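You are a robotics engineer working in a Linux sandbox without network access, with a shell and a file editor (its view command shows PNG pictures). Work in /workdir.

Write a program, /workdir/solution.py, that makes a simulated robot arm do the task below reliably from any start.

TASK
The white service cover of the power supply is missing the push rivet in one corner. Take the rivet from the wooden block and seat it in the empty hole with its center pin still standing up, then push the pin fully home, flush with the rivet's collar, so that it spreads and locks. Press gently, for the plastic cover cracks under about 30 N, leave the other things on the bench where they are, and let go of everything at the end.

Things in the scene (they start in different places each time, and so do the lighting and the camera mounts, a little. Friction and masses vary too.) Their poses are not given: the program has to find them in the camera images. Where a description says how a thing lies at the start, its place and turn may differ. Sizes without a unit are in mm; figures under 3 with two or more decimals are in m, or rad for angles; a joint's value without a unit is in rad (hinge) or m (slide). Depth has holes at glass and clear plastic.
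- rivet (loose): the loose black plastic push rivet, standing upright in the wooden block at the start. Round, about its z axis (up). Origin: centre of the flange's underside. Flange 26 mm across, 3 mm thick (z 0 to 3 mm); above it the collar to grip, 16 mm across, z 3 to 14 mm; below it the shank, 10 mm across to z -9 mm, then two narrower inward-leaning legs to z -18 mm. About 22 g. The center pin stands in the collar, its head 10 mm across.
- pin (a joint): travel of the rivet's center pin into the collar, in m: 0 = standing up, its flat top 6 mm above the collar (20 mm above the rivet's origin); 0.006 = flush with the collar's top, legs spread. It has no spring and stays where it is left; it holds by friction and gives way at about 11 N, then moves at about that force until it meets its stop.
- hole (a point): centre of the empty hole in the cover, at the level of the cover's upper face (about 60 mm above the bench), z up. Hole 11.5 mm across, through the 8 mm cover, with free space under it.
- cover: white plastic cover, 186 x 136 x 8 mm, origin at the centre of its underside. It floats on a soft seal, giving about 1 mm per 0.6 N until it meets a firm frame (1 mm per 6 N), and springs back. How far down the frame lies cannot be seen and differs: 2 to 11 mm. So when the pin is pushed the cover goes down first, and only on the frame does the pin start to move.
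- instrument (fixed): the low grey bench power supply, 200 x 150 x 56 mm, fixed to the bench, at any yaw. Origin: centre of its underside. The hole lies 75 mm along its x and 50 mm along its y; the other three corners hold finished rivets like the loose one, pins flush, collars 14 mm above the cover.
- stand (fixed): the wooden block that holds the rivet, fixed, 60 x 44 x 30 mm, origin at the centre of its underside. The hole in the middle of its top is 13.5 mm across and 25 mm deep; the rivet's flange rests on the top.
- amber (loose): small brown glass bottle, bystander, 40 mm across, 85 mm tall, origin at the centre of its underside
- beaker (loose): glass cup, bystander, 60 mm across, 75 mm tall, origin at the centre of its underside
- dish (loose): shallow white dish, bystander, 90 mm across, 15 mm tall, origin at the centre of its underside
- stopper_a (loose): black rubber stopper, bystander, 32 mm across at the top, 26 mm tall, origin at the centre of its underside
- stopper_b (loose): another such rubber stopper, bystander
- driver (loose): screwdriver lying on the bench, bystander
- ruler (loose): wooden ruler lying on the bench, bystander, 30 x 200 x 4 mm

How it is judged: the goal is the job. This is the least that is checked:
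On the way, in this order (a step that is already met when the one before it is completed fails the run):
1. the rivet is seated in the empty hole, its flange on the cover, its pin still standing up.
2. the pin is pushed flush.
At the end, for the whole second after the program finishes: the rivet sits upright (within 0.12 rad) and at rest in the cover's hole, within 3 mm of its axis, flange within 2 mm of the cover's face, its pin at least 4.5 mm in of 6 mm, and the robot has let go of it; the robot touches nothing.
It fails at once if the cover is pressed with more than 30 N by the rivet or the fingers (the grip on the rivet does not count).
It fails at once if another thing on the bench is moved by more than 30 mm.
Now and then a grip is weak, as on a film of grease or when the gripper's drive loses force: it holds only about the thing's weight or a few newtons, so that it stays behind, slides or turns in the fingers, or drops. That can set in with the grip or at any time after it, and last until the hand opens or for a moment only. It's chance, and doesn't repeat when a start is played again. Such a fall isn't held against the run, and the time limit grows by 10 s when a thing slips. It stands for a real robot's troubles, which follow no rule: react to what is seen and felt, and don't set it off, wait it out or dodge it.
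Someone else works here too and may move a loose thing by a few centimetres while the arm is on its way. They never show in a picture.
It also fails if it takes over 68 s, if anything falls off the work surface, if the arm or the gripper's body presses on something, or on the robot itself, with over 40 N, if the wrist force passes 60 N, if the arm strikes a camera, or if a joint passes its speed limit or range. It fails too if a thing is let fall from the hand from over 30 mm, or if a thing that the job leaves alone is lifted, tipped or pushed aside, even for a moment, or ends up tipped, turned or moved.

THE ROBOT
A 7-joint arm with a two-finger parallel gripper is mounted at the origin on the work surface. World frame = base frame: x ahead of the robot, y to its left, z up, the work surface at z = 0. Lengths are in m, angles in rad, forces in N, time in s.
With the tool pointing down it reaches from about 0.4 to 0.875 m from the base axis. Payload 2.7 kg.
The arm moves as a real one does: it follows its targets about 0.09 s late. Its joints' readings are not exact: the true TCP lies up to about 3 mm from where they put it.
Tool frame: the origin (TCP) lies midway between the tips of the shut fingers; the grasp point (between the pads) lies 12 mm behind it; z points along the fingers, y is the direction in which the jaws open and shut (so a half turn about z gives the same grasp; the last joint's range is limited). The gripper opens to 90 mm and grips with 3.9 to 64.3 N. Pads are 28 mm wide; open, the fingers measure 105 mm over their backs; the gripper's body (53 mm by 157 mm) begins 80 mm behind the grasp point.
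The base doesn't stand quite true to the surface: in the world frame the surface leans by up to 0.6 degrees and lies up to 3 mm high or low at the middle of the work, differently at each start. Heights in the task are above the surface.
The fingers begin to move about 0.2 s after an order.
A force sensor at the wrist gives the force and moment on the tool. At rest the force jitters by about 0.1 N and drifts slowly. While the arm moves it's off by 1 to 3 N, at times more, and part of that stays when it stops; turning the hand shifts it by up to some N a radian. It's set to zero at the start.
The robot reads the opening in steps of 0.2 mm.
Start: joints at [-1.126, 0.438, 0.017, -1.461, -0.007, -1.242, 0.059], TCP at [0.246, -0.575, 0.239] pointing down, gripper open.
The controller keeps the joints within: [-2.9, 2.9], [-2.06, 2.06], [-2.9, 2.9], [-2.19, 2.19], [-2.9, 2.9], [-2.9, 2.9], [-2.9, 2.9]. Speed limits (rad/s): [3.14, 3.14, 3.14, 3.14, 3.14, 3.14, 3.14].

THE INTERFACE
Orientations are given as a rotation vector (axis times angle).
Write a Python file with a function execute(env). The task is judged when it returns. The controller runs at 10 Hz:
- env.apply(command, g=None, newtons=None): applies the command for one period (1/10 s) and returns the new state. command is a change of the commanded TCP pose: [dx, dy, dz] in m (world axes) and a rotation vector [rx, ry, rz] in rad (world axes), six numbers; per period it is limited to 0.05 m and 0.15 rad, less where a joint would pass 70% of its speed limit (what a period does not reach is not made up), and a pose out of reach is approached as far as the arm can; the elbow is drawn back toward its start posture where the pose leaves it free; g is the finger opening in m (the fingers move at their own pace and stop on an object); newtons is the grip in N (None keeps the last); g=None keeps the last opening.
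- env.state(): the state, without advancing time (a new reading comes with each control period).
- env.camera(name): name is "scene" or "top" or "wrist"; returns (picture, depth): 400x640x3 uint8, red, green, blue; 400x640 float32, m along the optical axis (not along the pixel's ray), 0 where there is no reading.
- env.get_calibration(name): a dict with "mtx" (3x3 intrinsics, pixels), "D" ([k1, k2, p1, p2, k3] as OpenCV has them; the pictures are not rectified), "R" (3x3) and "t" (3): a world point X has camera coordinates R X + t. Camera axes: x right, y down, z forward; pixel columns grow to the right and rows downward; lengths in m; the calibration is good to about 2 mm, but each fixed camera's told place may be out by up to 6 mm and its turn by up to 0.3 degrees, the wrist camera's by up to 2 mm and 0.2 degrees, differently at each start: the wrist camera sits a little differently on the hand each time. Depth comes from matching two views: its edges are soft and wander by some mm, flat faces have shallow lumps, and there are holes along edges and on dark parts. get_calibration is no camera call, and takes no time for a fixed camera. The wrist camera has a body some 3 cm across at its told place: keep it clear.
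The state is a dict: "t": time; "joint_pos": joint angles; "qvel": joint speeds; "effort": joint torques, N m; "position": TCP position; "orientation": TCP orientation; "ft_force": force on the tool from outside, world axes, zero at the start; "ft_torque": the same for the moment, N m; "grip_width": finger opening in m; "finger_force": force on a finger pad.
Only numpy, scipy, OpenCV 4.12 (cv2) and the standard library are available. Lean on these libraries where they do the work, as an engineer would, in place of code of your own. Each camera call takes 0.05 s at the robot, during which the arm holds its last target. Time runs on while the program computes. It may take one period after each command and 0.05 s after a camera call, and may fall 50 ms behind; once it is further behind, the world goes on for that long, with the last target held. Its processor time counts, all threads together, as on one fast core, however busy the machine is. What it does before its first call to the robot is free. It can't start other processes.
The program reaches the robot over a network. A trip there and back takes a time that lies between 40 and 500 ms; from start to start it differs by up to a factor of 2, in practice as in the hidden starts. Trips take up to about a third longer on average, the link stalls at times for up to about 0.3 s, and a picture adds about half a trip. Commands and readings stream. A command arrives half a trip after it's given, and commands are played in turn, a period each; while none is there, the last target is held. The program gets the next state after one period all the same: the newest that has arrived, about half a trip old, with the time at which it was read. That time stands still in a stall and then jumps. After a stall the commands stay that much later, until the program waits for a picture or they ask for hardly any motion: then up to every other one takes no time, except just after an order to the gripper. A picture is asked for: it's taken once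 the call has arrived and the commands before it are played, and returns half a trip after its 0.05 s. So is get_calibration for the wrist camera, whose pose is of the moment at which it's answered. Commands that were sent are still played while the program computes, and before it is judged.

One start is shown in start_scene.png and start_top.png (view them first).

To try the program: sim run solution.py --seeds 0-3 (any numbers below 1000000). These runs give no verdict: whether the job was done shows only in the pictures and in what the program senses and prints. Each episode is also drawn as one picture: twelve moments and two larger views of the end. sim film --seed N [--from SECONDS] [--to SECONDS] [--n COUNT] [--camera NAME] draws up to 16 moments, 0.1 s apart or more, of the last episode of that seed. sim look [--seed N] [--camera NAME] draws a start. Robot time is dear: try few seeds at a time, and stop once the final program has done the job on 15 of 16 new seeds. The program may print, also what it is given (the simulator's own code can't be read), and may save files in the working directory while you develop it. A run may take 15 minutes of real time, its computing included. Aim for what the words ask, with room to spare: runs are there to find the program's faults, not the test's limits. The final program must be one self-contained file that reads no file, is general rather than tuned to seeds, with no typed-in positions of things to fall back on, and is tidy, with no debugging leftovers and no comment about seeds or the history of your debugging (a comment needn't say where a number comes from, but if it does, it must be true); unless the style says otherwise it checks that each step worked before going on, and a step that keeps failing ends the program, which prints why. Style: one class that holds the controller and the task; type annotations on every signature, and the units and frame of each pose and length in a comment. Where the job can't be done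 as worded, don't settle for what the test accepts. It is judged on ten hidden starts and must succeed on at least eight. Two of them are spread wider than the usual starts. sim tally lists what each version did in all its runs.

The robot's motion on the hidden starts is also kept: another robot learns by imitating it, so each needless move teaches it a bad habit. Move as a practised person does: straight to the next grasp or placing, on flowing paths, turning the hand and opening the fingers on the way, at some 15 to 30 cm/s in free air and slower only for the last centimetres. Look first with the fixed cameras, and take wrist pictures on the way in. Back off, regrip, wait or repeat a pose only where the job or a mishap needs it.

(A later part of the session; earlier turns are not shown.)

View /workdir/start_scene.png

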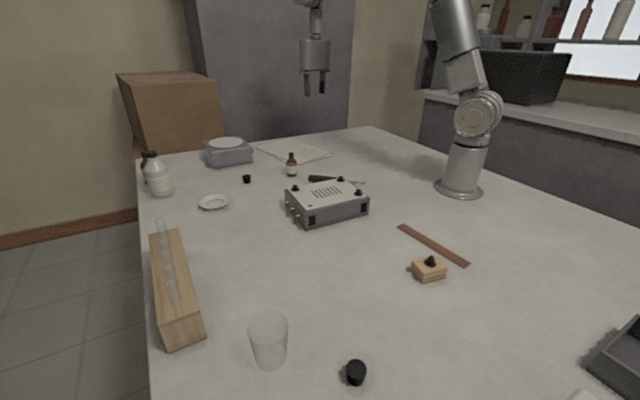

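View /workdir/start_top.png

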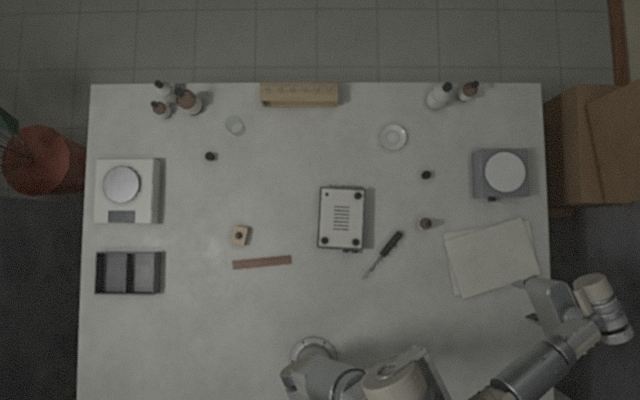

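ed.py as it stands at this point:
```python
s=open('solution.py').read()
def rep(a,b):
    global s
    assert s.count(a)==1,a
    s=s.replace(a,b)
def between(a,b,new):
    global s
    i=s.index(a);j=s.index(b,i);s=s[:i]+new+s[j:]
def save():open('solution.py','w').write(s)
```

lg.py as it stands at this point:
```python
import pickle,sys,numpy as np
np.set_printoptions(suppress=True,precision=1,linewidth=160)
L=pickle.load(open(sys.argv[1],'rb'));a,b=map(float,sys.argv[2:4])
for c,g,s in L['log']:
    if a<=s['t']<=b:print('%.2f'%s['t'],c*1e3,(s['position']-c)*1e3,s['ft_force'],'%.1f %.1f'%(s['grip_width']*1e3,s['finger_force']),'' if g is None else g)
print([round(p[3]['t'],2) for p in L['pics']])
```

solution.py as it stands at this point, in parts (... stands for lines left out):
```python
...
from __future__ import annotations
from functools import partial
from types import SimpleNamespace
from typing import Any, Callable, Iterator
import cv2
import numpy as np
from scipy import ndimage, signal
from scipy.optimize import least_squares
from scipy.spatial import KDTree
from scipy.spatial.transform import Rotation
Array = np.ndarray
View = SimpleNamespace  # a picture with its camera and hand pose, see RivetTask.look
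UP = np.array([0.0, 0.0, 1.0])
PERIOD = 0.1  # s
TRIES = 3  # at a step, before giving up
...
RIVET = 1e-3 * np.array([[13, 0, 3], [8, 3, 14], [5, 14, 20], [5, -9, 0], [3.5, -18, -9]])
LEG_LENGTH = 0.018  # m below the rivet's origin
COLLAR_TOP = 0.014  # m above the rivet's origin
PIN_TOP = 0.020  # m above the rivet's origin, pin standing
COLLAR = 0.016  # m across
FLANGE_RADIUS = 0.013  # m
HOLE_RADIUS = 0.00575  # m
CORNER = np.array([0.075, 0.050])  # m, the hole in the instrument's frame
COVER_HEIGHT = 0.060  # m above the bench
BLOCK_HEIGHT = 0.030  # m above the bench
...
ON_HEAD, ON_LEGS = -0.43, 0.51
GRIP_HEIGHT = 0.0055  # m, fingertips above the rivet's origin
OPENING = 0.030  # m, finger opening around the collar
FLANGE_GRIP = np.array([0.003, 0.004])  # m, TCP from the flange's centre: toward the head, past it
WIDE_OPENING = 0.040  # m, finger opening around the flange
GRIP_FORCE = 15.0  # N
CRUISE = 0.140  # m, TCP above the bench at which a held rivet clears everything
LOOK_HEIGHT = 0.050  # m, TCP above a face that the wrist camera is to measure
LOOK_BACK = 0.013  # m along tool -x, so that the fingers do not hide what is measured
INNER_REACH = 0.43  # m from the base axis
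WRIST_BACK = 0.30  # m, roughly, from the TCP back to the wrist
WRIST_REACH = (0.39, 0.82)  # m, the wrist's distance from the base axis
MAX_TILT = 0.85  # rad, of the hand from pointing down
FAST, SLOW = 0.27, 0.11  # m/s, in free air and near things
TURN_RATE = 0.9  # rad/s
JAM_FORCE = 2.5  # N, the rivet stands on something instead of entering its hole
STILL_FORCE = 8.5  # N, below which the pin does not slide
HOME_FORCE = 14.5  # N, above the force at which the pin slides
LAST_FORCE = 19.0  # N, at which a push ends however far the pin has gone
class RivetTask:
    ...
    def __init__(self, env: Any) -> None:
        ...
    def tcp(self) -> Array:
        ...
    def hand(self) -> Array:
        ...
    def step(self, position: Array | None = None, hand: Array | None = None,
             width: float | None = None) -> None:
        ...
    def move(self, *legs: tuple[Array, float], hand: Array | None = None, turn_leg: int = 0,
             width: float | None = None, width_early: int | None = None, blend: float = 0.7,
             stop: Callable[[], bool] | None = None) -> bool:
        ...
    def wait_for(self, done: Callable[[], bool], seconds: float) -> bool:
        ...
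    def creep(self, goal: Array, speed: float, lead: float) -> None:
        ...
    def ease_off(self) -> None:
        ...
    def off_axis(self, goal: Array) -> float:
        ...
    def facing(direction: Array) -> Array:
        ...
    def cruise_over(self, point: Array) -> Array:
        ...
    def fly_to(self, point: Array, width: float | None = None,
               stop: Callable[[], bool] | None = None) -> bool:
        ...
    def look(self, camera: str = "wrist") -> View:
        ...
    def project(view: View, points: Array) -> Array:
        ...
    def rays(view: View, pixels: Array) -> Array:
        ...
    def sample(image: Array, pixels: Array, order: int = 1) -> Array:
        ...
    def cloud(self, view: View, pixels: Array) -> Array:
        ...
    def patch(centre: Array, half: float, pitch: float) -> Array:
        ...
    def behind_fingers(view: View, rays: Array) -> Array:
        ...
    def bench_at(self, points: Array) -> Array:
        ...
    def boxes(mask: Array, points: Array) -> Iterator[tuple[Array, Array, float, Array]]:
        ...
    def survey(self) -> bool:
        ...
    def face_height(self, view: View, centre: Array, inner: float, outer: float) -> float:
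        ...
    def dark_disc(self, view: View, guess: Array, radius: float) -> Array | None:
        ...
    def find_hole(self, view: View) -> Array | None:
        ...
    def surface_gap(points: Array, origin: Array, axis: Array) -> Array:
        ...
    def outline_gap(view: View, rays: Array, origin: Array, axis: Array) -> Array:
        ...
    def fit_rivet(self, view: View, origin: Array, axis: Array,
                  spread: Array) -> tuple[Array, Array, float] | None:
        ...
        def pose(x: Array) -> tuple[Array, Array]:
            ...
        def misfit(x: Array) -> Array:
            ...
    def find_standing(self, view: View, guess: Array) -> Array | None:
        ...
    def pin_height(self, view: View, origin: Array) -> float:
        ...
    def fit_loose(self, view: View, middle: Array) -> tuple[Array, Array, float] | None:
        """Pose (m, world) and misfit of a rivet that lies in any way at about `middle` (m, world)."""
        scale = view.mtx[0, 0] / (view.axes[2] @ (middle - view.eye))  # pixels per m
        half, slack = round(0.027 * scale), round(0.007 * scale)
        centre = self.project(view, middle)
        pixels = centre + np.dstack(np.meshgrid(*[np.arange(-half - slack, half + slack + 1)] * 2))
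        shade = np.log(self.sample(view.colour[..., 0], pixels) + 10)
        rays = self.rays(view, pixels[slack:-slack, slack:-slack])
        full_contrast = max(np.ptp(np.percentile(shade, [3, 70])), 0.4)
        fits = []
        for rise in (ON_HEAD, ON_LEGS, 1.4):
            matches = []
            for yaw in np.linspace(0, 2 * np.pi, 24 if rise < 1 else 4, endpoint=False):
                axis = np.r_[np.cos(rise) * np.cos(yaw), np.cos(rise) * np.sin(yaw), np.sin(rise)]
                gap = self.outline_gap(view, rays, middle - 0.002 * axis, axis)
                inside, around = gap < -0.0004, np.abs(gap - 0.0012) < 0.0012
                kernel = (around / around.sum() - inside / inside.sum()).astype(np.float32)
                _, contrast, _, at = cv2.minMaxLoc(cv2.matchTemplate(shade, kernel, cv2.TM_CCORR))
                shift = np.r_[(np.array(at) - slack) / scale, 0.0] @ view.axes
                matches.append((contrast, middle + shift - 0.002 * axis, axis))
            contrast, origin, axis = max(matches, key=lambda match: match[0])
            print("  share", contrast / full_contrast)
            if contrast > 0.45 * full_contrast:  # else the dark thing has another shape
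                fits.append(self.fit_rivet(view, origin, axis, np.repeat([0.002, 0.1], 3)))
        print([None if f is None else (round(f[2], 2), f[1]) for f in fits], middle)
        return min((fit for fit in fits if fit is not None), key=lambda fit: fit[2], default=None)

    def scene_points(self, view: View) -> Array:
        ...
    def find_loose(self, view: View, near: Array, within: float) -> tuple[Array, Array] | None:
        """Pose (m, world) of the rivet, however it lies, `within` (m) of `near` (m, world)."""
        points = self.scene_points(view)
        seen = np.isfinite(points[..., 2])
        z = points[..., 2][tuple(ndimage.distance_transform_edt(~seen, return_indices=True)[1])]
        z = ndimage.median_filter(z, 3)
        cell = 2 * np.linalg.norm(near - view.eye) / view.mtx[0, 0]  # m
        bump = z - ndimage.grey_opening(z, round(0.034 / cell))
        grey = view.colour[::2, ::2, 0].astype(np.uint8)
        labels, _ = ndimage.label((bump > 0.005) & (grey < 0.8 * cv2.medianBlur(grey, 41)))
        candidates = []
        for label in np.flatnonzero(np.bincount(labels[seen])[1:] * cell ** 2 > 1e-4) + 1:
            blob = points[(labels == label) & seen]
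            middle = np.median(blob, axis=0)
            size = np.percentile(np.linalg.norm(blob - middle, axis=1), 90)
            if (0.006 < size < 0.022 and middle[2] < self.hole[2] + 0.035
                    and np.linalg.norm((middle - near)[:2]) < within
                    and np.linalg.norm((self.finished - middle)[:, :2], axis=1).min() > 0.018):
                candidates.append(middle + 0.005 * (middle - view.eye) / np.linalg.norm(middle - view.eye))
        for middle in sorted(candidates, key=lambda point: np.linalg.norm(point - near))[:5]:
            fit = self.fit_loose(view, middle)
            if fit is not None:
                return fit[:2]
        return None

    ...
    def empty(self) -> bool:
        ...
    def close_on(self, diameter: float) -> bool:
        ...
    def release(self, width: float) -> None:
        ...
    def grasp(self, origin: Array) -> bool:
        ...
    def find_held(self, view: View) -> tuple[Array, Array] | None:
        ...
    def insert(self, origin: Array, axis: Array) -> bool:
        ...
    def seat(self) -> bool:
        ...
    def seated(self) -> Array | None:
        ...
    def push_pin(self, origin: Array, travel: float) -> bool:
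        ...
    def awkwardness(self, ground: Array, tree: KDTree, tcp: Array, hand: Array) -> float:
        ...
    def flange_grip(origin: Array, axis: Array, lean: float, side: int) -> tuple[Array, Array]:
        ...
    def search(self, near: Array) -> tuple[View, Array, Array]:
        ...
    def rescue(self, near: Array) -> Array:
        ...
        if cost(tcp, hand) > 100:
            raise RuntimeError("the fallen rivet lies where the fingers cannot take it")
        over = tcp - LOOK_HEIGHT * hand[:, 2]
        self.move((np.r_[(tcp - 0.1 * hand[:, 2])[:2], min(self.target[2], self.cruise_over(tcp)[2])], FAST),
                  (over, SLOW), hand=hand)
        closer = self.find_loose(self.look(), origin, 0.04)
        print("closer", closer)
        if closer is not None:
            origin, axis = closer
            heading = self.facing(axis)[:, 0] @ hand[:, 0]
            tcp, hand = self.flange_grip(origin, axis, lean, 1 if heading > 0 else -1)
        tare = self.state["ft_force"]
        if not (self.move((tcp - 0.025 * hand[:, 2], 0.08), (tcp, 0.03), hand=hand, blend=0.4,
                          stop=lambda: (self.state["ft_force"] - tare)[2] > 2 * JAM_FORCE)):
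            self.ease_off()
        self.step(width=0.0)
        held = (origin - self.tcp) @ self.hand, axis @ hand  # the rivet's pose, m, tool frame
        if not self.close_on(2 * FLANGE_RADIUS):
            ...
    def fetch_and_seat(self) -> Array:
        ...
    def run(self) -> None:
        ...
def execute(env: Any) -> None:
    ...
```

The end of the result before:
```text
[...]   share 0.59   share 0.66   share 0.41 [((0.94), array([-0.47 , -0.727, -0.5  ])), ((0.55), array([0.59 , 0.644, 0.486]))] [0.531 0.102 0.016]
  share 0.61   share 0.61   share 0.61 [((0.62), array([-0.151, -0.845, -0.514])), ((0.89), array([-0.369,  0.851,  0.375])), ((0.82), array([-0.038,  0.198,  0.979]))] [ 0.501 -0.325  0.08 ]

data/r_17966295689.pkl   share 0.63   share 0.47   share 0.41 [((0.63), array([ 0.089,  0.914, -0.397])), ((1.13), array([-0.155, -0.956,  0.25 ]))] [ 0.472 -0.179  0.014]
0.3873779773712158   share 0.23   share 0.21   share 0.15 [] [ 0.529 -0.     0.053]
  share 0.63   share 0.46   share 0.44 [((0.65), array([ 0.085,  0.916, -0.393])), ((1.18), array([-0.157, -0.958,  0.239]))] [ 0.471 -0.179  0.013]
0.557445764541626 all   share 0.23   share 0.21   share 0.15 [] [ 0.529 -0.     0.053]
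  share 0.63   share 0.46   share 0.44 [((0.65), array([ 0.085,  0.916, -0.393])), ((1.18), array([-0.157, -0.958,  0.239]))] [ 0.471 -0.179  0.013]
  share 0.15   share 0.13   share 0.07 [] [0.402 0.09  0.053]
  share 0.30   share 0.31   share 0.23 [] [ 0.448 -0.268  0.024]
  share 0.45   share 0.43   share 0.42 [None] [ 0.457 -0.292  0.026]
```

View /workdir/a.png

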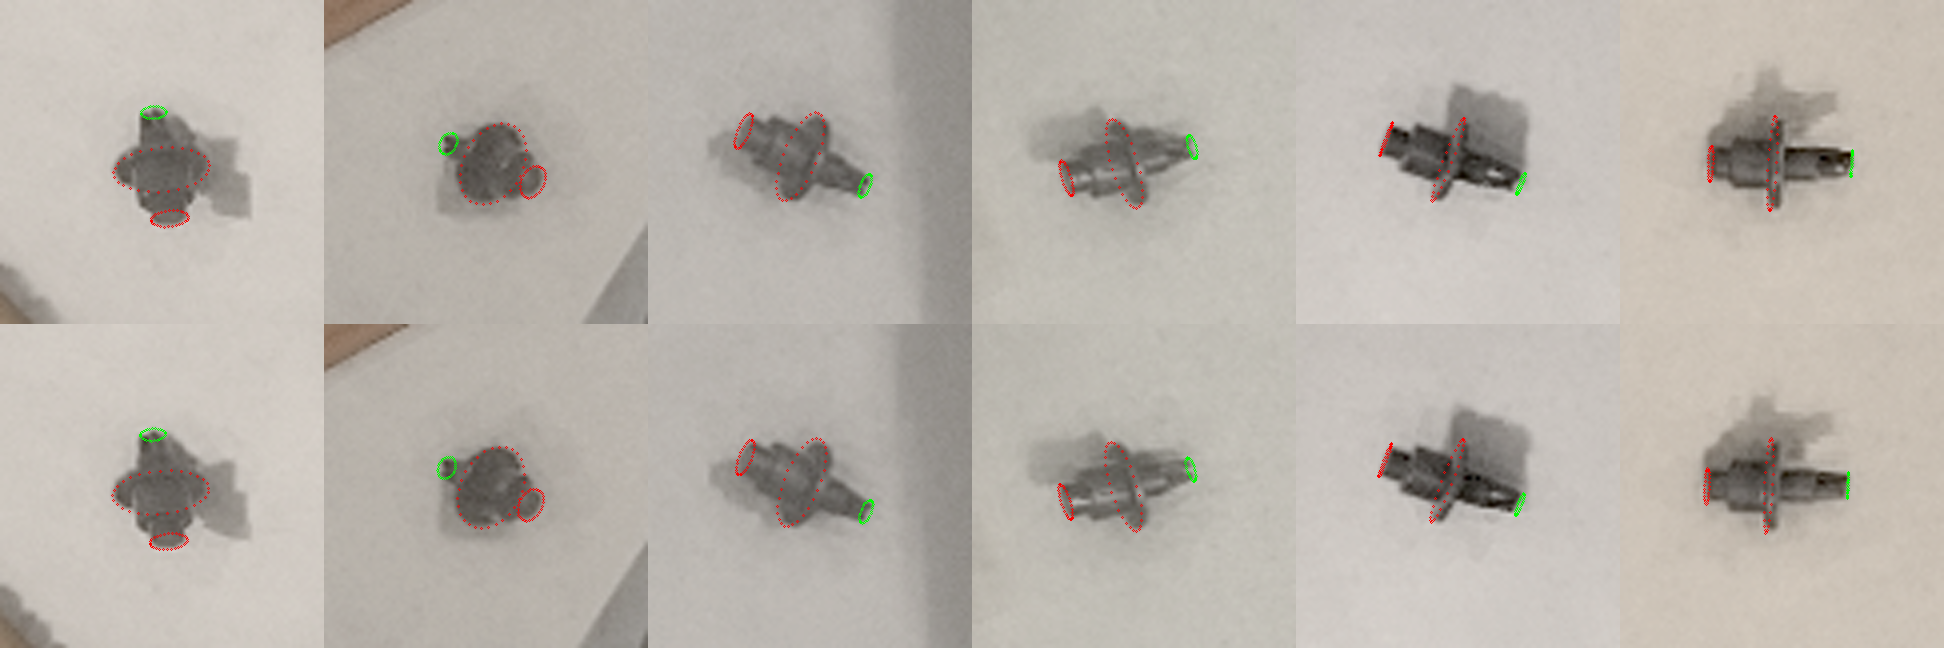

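```bash
cd /workdir; cat > edit6.py <<'E'
from ed import *
rep('''            print("  share", contrast / full_contrast)
            if contrast > 0.45 *''','''            if contrast > 0.48 *''')
rep("""            if (0.006 < size < 0.022 and middle[2] < self.hole[2] + 0.035
                    and np""","""            support = self.bench_at(middle) + max(
                BLOCK_HEIGHT * (np.linalg.norm((middle - self.block)[:2]) < 0.04),
                COVER_HEIGHT * (np.linalg.norm((middle - cover)[:2]) < 0.125))
            if (0.006 < size < 0.022 and middle[2] < support + 0.035
                    and np""")
rep("        candidates = []\n","        cover = (self.hole + self.finished.sum(axis=0)) / 4\n        candidates = []\n")
rep("""        if closer is not None:
            origin, axis = closer
            heading = self.facing(axis)[:, 0] @ hand[:, 0]
            tcp, hand = self.flange_grip(origin, axis, lean, 1 if heading > 0 else -1)
""","""        if closer is None:
            return origin
        if closer[1] @ axis < 0.8:  # the first estimate was wrong, and so is the hand's pose
            return closer[0]
        origin, axis = closer
        tcp, hand = self.flange_grip(origin, axis, lean, side)
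""")
save()
E
python3 edit6.py; echo '{"drop":[2,22]}' > cfg.json; sim run dev.py --seeds 19-22
```

```text
seed 19: ran (26.92 s, 0.14 s of it while the program computed)
  peaks (forces smoothed over 0.04 s; joint_speed as a share of its limit): {'wrist_N': 19.0, 'joint_speed': 0.18}
  printed:
    inject drop at 2
    rivet [0.4788 0.345  0.0253] [0.472  0.3394 0.0292]
    The rivet slipped out of the fingers.
    rivet [0.472  0.3394 0.0292] [0.4696 0.3378 0.0286]
    hole [ 0.4981 -0.0024  0.0539] [ 0.4976 -0.0023  0.0569] (array([ 0.0002, -0.0006,  0.0063]), array([-0.0574, -0.    , -0.9984]))
    insert 0.00025362835676739914 0.9733945133687882 [ 0.0001 -0.0002  0.0003] 9
    seated (array([-0.0001, -0.0004,  0.0002]), 0.02038190593940096)
    push 15.546260588841141 0.009056854558789913 -0.000180133007160313
    end [ 0.4968 -0.0026  0.0567] 0.01472094957712667
    The rivet is seated and its pin is flush.
    data/r_18411943451.pkl 
seed 20: ran (22.53 s, 0.11 s of it while the program computed)
  peaks (forces smoothed over 0.04 s; joint_speed as a share of its limit): {'wrist_N': 15.9, 'joint_speed': 0.14}
  printed:
    inject drop at 2
    rivet [ 0.4113 -0.3435  0.0363] [ 0.4092 -0.332   0.0314]
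    The rivet slipped out of the fingers.
    rivet [ 0.4092 -0.332   0.0314] [ 0.4074 -0.3323  0.0317]
    hole [0.5072 0.0419 0.0627] [0.5097 0.0379 0.0597] (array([0.0003, 0.0005, 0.0064]), array([-0.0842,  0.    , -0.9965]))
    insert 4.5546395141427e-05 1.2363373049244593 [ 0.0001 -0.0003  0.    ] 9
    seated (array([-0.0003, -0.0001,  0.0003]), 0.02018804695318705)
    push 14.929068168323077 0.004144680631363841 -0.00013681800237902442
    end [0.5095 0.0377 0.06  ] 0.015072282063454893
    The rivet is seated and its pin is flush.
    data/r_18398768555.pkl weak
seed 21: ran (14.81 s, 0.27 s of it while the program computed)
  peaks (forces smoothed over 0.04 s; joint_speed as a share of its limit): {'wrist_N': 2.74, 'joint_speed': 0.18}
  printed:
    inject drop at 10
    rivet [0.6054 0.3987 0.0356] [0.5997 0.3892 0.027 ]
    The rivet slipped out of the fingers.
    rivet [0.5997 0.3892 0.027 ] None
    [None, (np.float64(1.08), array([-0.9107,  0.0819,  0.4049])), (np.float64(1.12), array([ 0.0266, -0.0421,  0.9988]))] [0.5988 0.3882 0.0142]
    rescue [0.6023 0.3866 0.0154] [-0.9107  0.0819  0.4049] -0.010000000000000009 -1 316.7360295994246
    Stopped: the fallen rivet lies where the fingers cannot take it.
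    data/r_18377136790.pkl 
seed 22: ran (26.7 s, 0.13 s of it while the program computed)
  peaks (forces smoothed over 0.04 s; joint_speed as a share of its limit): {'wrist_N': 17.42, 'joint_speed': 0.17}
  printed:
    inject drop at 3
    rivet [0.6061 0.3694 0.0287] [0.601  0.3671 0.0246]
    The rivet slipped out of the fingers.
    rivet [0.601  0.3671 0.0246] [0.6021 0.3659 0.0249]
    hole [0.663  0.0738 0.0594] [0.6638 0.0769 0.0553] (array([0.0002, 0.0005, 0.007 ]), array([-0.0521, -0.    , -0.9986]))
    insert 9.602897171494956e-05 0.2732411196177701 [ 0.0001 -0.0003  0.0001] 8
    seated (array([-0.0001, -0.0003,  0.0004]), 0.020447685739675148)
    push 14.94855666794462 0.008485051664535656 0.00011733153494775106
    end [0.6627 0.0766 0.0553] 0.014422727163027477
    The rivet is seated and its pin is flush.
    data/r_18419995005.pkl weak
seed 19 drawn, picture: /workdir/pics/film_33_19.png
seed 20 drawn, picture: /workdir/pics/film_33_20.png
seed 21 drawn, picture: /workdir/pics/film_33_21.png
seed 22 drawn, picture: /workdir/pics/film_33_22.png
4 run
```

```bash
cd /workdir; cat > v5.py <<'E'
import pickle,sys,numpy as np,cv2
rows=[]
for f in sys.argv[1:]:
    L=pickle.load(open(f,'rb'));r=[p[1][:320,:,::-1] for p in L['pics'][1:]][:9];r+=[0*r[0]]*(-len(r)%3)
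    rows+=[np.hstack(r[i:i+3]) for i in range(0,len(r),3)]
cv2.imwrite('a.png',(255*(np.vstack(rows)/220)**.7).clip(0,255).astype('u1'))
E
python3 v5.py data/r_18377136790.pkl data/r_18398768555.pkl; python3 lg.py data/r_18377136790.pkl 7 14; python3 lg.py data/r_18398768555.pkl 4 11
```

View /workdir/a.png

```text
7.01 [599.7 389.2  32.5] [-0.4 -0.7  0.6] [-0.1  0.3 -0.1] 29.5 0.0 
7.10 [599.7 389.2  32.5] [-0.9 -1.1  0.3] [-0.2 -0.  -0. ] 21.7 0.0 
7.20 [599.7 389.2  32.5] [-1.2 -1.3  0.1] [0.9 0.7 2.8] 15.1 15.0 
7.30 [599.7 389.2  32.6] [-1.5 -1.4 -0. ] [0.3 0.  0.7] 15.1 15.0 
7.39 [599.7 389.2  33.6] [-1.3 -1.3 -1.1] [ 0.1 -0.4  1.4] 15.1 15.0 
7.51 [599.7 389.2  37.4] [-0.7 -0.9 -4.6] [ 0.1 -0.2 -0.1] 15.1 15.0 
7.61 [599.7 389.2  45.4] [ -0.   -0.4 -11.8] [-0.3 -0.2  0.2] 15.1 15.0 
7.71 [599.7 389.2  57.6] [ -0.3  -0.2 -23.1] [ 0.   0.2 -0.1] 15.1 15.0 
7.81 [599.7 389.2  72.6] [ -1.5  -1.2 -33.9] [-0.8  0.6 -1.4] 15.1 15.0 
7.90 [599.7 389.2  88.5] [ -1.2  -1.2 -38.5] [ 0.3  0.8 -0.6] 15.1 15.0 
8.01 [599.8 388.5 104.1] [ -0.3   0.1 -35.6] [-0.4  0.2 -0. ] 15.1 15.0 
8.11 [600.1 384.6 117.9] [ -0.1   4.3 -31.5] [-0.2  0.6 -1.1] 15.1 15.0 
8.20 [600.8 374.4 128.1] [ -0.6  14.1 -26.4] [ 0.7  0.2 -0. ] 15.1 15.0 0.018
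8.31 [602.  356.8 134.1] [ -2.2  29.4 -16.6] [ 0.6  0.7 -0.2] 15.1 15.0 
8.40 [603.7 333.3 136.7] [-3.8 47.9 -8.5] [-0.2  0.6 -0.4] 15.1 15.0 
8.51 [605.6 306.9 137.7] [-2.2 58.1 -0. ] [-0.1  0.3  1.5] 17.1 0.0 0.0
8.61 [607.5 280.  138.4] [-4.5 58.6  1.2] [-0.   0.  -0.8] 17.9 0.0 
8.71 [609.4 253.1 139.1] [-4.4 57.4  0.5] [ 0.8  0.7 -1.6] 17.9 0.0 
8.81 [611.3 226.2 139.8] [-4.2 56.2 -0.1] [-0.8 -0.5 -0.7] 13.9 0.0 
8.91 [613.2 199.2 140.4] [-4.  56.  -0.3] [-0.1 -0.4  0.7] 3.6 0.0 
9.01 [614.8 177.7 141. ] [-3.5 50.7 -0.3] [-0.   0.1 -0.5] 0.4 0.0 
9.09 [615.7 164.2 141.3] [-2.9 42.  -0. ] [ 0.5 -1.1 -0.2] 0.4 0.0 
9.21 [616.1 158.9 141.5] [-1.3 20.   0.5] [ 0.6  0.5 -0.2] 0.4 0.0 
9.31 [616.1 159.  141.5] [-0.2  5.3  0.9] [ 0.4 -1.   0.5] 0.4 0.0 0.03
9.41 [615.9 160.7 141.5] [ 0.4 -2.6  0.9] [ 0.3 -0.7 -0.1] 0.4 0.0 
9.51 [615.2 167.1 141.6] [ 1.2 -9.4  0.8] [-0.   0.2  0.3] 0.4 0.0 
9.61 [613.6 180.5 141.9] [  2.7 -22.8   0.5] [ 0.1 -0.2  0.2] 4.6 0.0 
9.71 [611.3 201.  142.3] [  4.2 -40.1   0.1] [ 0.9 -0.6  0.1] 15.3 0.0 
9.79 [608.4 226.  142.8] [  5.2 -56.8  -0.3] [-0.5 -0.9 -1. ] 25.3 0.0 
9.83 [605.4 252.7 143.3] [  7.8 -76.5  -0. ] [ 1.4 -1.1 -0.7] 28.1 0.0 
9.83 [602.3 279.6 143.8] [  10.8 -103.3   -0.5] [ 1.4 -1.1 -0.7] 28.1 0.0 
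10.11 [599.3 306.3 144.3] [  8.6 -76.5   1.1] [-0.2  1.2  0.3] 30.0 0.0 
10.21 [596.4 332.  144.2] [  11.2 -101.5    0.3] [ 0.2 -3.2  0.1] 30.0 0.0 
10.31 [593.9 353.6 142.1] [  12.3 -102.6    2.7] [ 0.1 -0.8  0.1] 30.0 0.0 
10.40 [592.2 368.5 136.6] [ 10.7 -89.4   8.4] [0.1 0.9 0.3] 30.0 0.0 
10.51 [591.3 376.1 127.4] [  7.5 -66.2  17.7] [-0.8 -0.8 -0.4] 30.0 0.0 
10.57 [591.  378.5 115.7] [  5.7 -51.3  29.4] [ 0.3  1.2 -0.5] 30.0 0.0 
10.71 [591.  378.8 103.1] [  2.6 -22.4  39.2] [-0.2  0.6  1.1] 30.0 0.0 
10.81 [591.  378.8  91.9] [ 0.2 -8.8 44.5] [-0.5  1.1  1.4] 30.0 0.0 
10.91 [591.  378.8  83.7] [-0.9 -2.4 43.5] [-0.7  1.   0.1] 30.0 0.0 
11.01 [591.  378.8  79. ] [ 1.4  2.8 38.4] [-0.5  1.   0.7] 30.0 0.0 
11.11 [591.  378.8  77.3] [ 0.2  4.5 27.2] [ 0.1 -0.   0. ] 30.0 0.0 
11.21 [591.  378.8  77. ] [-0.6  2.8 15.4] [-0.1  0.5 -0.8] 30.0 0.0 
11.29 [591.  378.8  77. ] [-0.2  1.   8.1] [ 0.3 -0.5 -1. ] 30.0 0.0 
11.41 [591.  378.8  77. ] [ 0.4 -0.5  2.7] [-0.1  0.3 -0.3] 30.0 0.0 
11.91 [591.  378.8  77.1] [ 0.1 -0.6  1.1] [-0.   0.1  0.1] 30.0 0.0 0.04
12.01 [591.  378.8  78.1] [-0.1 -0.4  0. ] [-0.   0.3  0.5] 30.0 0.0 
12.11 [591.  378.8  81.9] [-0.2 -0.7 -4. ] [0.  0.  0.2] 31.4 0.0 
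12.21 [591.  378.8  89.9] [ -0.4  -0.8 -12. ] [0.5 0.5 0.3] 38.4 0.0 
12.31 [590.2 378.1 102.5] [ -2.   -1.6 -23.1] [-0.1 -0.5 -0.7] 39.8 0.0 
12.41 [587.2 375.9 118.5] [  1.    0.6 -29.6] [ 0.8 -0.2 -0.6] 40.0 0.0 
12.51 [581.7 371.7 135.4] [  6.1   4.4 -29.8] [-0.6 -0.3 -0.3] 40.0 0.0 
12.61 [575.1 366.7 150. ] [ 10.1   7.2 -24.8] [-0.6 -0.3 -0.4] 40.0 0.0 
12.71 [569.7 362.5 159.7] [ 12.5   8.7 -14.4] [0.5 1.3 0.1] 40.0 0.0 
12.79 [566.9 360.4 164.4] [10.   6.8 -7.1] [0.  1.  0.5] 40.0 0.0 
12.91 [566.1 359.8 165.5] [3.9 2.2 0.1] [-0.1 -0.4  0.6] 40.0 0.0 
13.01 [566.1 359.8 165.6] [1.3 0.3 2. ] [-0.2  0.2  0.2] 40.0 0.0 
13.11 [566.1 359.8 165.6] [ 0.4 -0.2  1.7] [-0.   0.1  0.3] 40.0 0.0 
[0.18, 5.6, 11.81, 13.27]
4.03 [ 409.2 -332.    36.9] [ 0.3 -0.7  1.3] [-0.3  0.  -0.2] 30.0 0.0 
4.12 [ 409.2 -332.    36.9] [ 0.3 -0.6  1. ] [-0.3 -0.2 -0.1] 28.7 0.0 
4.22 [ 409.2 -332.    36.9] [ 0.1 -0.4  1. ] [-0.1 -0.2  0.1] 19.9 0.0 
4.33 [ 409.2 -332.    36.9] [-0.2 -0.3  0.9] [ 0.2 -0.3  1.4] 15.1 15.0 
4.42 [ 409.2 -332.    37. ] [-0.3 -0.2  0.9] [ 0.6 -0.5  3. ] 15.1 15.0 
4.53 [ 409.2 -332.    38.1] [-0.5 -0.  -0.2] [ 1.  -0.7  4.8] 15.1 15.0 0.018
4.62 [ 409.2 -332.    41.8] [-0.8  0.2 -4. ] [ 0.7 -0.7  2.9] 15.1 15.0 
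4.72 [ 409.2 -332.    49.8] [ -1.4   0.7 -11.9] [ 0.1 -0.2 -0.2] 16.3 0.0 
4.83 [ 409.2 -332.    62.1] [ -2.9   1.8 -20.8] [-0.3  0.  -0.6] 17.7 0.0 0.0
4.92 [ 409.2 -332.    77. ] [ -2.1   1.2 -24.7] [-0.2  0.1 -0.1] 17.9 0.0 
5.02 [ 409.2 -331.9   92.9] [ -1.    0.3 -26.3] [-0.   0.3  0.5] 17.1 0.0 
5.12 [ 409.5 -330.8  108.2] [ -0.6  -1.3 -23.8] [ 0.1  0.2 -0.2] 7.0 0.0 
5.22 [ 410.7 -325.7  121.2] [ -1.5  -5.9 -20.8] [-0.3 -0.3  1.2] 0.8 0.0 
5.33 [ 411.6 -321.7  131.7] [ -1.6  -7.2 -16.8] [ 0.2 -1.1  0.5] 0.4 0.0 
5.42 [ 412.2 -319.2  138.2] [ -1.2  -5.  -11.1] [-1.1  0.2 -0.2] 0.4 0.0 
5.52 [ 412.4 -318.2  140.8] [ 0.  -2.5 -5.3] [-0.4  0.2  0.7] 0.4 0.0 
5.62 [ 412.4 -318.2  140.7] [ 0.5 -0.6  0.1] [-0.4  0.2  0.6] 0.4 0.0 0.03
5.72 [ 412.2 -318.2  140. ] [ 0.5 -0.2  1.8] [-0.3  0.1  0.1] 0.4 0.0 
5.83 [ 411.7 -318.5  137.5] [ 0.7 -0.1  4.4] [-0.3  0.1 -0.2] 1.8 0.0 
5.92 [ 410.5 -318.9  132.1] [1.5 0.1 9.8] [-0.2 -0.4 -0.2] 11.5 0.0 
6.03 [ 408.7 -319.6  124. ] [ 5.1 -1.3 17.1] [-0.3 -0.7  0.6] 23.3 0.0 
6.12 [ 406.6 -320.5  113.9] [ 6.3 -1.  19.9] [-0.1  0.3  0.4] 29.3 0.0 
6.22 [ 404.3 -321.4  103.5] [ 5.6  0.7 19. ] [-0.2  0.3  1.1] 29.9 0.0 
6.33 [ 402.3 -322.2   94.2] [ 5.1  2.  16.4] [-0.7 -0.   0.4] 30.0 0.0 
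6.38 [ 400.8 -322.8   87.2] [ 5.4  2.7 17.7] [-0.6  0.5  0.4] 30.0 0.0 
6.38 [ 399.9 -323.1   83.2] [ 6.3  3.  21.7] [-0.6  0.5  0.4] 30.0 0.0 
6.62 [ 399.6 -323.3   81.7] [1.2 1.3 5.6] [-0.8 -0.2 -0.5] 30.0 0.0 
6.72 [ 399.5 -323.3   81.5] [1.6 0.3 5.7] [-0.6 -0.1  0.6] 30.0 0.0 
6.83 [ 399.5 -323.3   81.4] [ 1.3 -0.2  3.3] [-0.4  0.3 -0.1] 30.0 0.0 
6.92 [ 399.5 -323.3   81.4] [ 0.1 -0.4  1.4] [-0.4 -0.1 -0.4] 30.0 0.0 
7.31 [ 399.5 -323.3   81.4] [-1.2 -1.3  0.9] [-0.4 -0.1  0. ] 30.0 0.0 
7.41 [ 400.  -323.8   80.3] [-1.6 -0.8  1.8] [-0.4 -0.1  0. ] 30.0 0.0 
7.49 [ 401.3 -325.3   76.8] [-3.2  0.8  4.8] [-0.6 -0.   0.5] 30.0 0.0 
7.61 [ 403.5 -327.9   71. ] [-5.1  3.   7.7] [-0.1 -0.3 -0.3] 30.0 0.0 
7.71 [ 405.7 -330.4   64.2] [-6.1  4.8  9.2] [-0.6  0.5  0. ] 30.0 0.0 
7.80 [ 407.  -331.9   57.3] [-4.2  3.9 10.6] [-0.   0.5  0.3] 30.0 0.0 
7.90 [ 407.4 -332.3   50.3] [-1.4  2.1 11. ] [-0.3  0.2  0.3] 30.0 0.0 
8.00 [ 407.4 -332.3   43.9] [ 0.3  0.9 10.8] [-0.7  0.5  0.3] 30.0 0.0 
8.11 [ 407.4 -332.3   39.4] [ 2.5 -0.5  9.1] [-0.4  0.2  0.6] 30.0 0.0 
8.21 [ 407.4 -332.3   37.5] [ 3.8 -1.7  6.3] [0.4 0.  0.1] 30.0 0.0 
8.31 [ 407.4 -332.3   37.2] [ 2.6 -1.2  2.9] [-0.9 -0.2 -0.1] 30.0 0.0 0.0
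8.41 [ 407.4 -332.3   37.2] [ 1.6 -0.6  1.4] [-0.4 -0.2 -0.1] 30.0 0.0 
8.51 [ 407.4 -332.3   37.2] [ 1.4 -0.3  1.2] [-0.3 -0.4 -0.1] 28.7 0.0 
8.61 [ 407.4 -332.3   37.2] [ 1.3 -0.1  1.1] [-0.3 -0.2 -0.2] 18.9 0.0 
8.71 [ 407.4 -332.3   37.2] [ 1.1 -0.2  1.1] [2.1 1.  1. ] 14.9 15.0 
8.80 [ 407.4 -332.3   37.3] [ 1.1 -0.3  1.1] [2.6 2.1 1.6] 14.9 15.0 
8.91 [ 407.4 -332.3   38.4] [ 1.  -0.6  0.1] [4.3 2.9 2.5] 14.9 15.0 
9.01 [ 407.4 -332.3   42.1] [ 0.9 -0.6 -3.7] [5.3 3.2 2.7] 14.9 15.0 
9.10 [ 407.4 -332.3   50.1] [  0.9  -0.7 -11.7] [6.2 3.6 3.4] 14.9 15.0 
9.21 [ 407.4 -332.3   62.4] [ -1.4   0.5 -21.5] [ 5.4  1.5 -1.8] 14.9 15.1 
9.31 [ 407.4 -332.3   77.3] [ -4.    1.2 -27.9] [ 1.2  0.1 -0.6] 14.9 15.0 
9.40 [ 407.4 -332.3   93.2] [ -5.6   1.  -30.8] [-0.6  0.6  0.9] 14.9 15.0 
9.51 [ 407.7 -331.1  108.5] [ -5.1  -0.7 -28.3] [-0.4 -0.5 -0.1] 14.9 15.0 
9.61 [ 408.9 -325.9  121.4] [ -5.7  -5.3 -25.4] [-0.2 -0.4  0.3] 14.9 15.0 
9.71 [ 411.7 -314.1  130.4] [ -7.7 -14.7 -19.8] [-1.  -0.7  0.2] 14.9 15.0 
9.80 [ 416.2 -295.2  135.2] [-10.5 -28.2 -12.6] [-1.4 -0.4  0.4] 14.9 15.0 
9.91 [ 421.8 -271.2  137. ] [ -9.  -39.9  -2.3] [ 0.4 -1.7  0.6] 14.9 15.0 
10.01 [ 428.  -245.2  137.6] [ -8.  -42.6   1.2] [ 0.2 -0.5 -0.3] 14.9 15.0 
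10.10 [ 434.2 -218.9  138. ] [ -9.6 -44.3   1.8] [-0.2 -1.5 -0.9] 14.9 15.0 
10.21 [ 440.4 -192.6  138.4] [-10.1 -41.3   1.8] [-0.9 -0.5 -0.7] 14.9 15.0 
10.30 [ 446.6 -166.4  138.8] [-10.5 -43.5   1.7] [-0.2 -1.9 -0.1] 14.9 15.0 
10.41 [ 452.8 -140.1  139.3] [ -9.9 -41.3   1.7] [-1.2 -2.   1.1] 14.9 15.0 
10.51 [ 459.  -113.8  139.7] [ -9.9 -41.3   1.7] [ 0.1 -1.5 -0.1] 14.9 15.0 
10.61 [465.2 -87.6 140.1] [ -9.8 -41.4   1.7] [-1.2  0.5  0.3] 14.9 15.0 
10.71 [471.4 -61.3 140.5] [ -9.5 -41.4   1.7] [ 0.3 -0.5  0.1] 14.9 15.0 
10.81 [477.6 -35.  140.9] [ -9.3 -41.4   1.6] [-0.9 -0.8 -0.6] 14.9 15.0 
10.91 [483.5  -9.9 140.8] [-10.1 -40.3   1.7] [-0.1  0.1 -0.2] 14.9 15.0 
11.00 [488.6  11.5 138.7] [-10.7 -38.1   4.4] [ 0.5 -1.1 -0.3] 14.9 15.0 
[0.17, 2.83, 7.21, 11.96, 16.8, 21.15]
```

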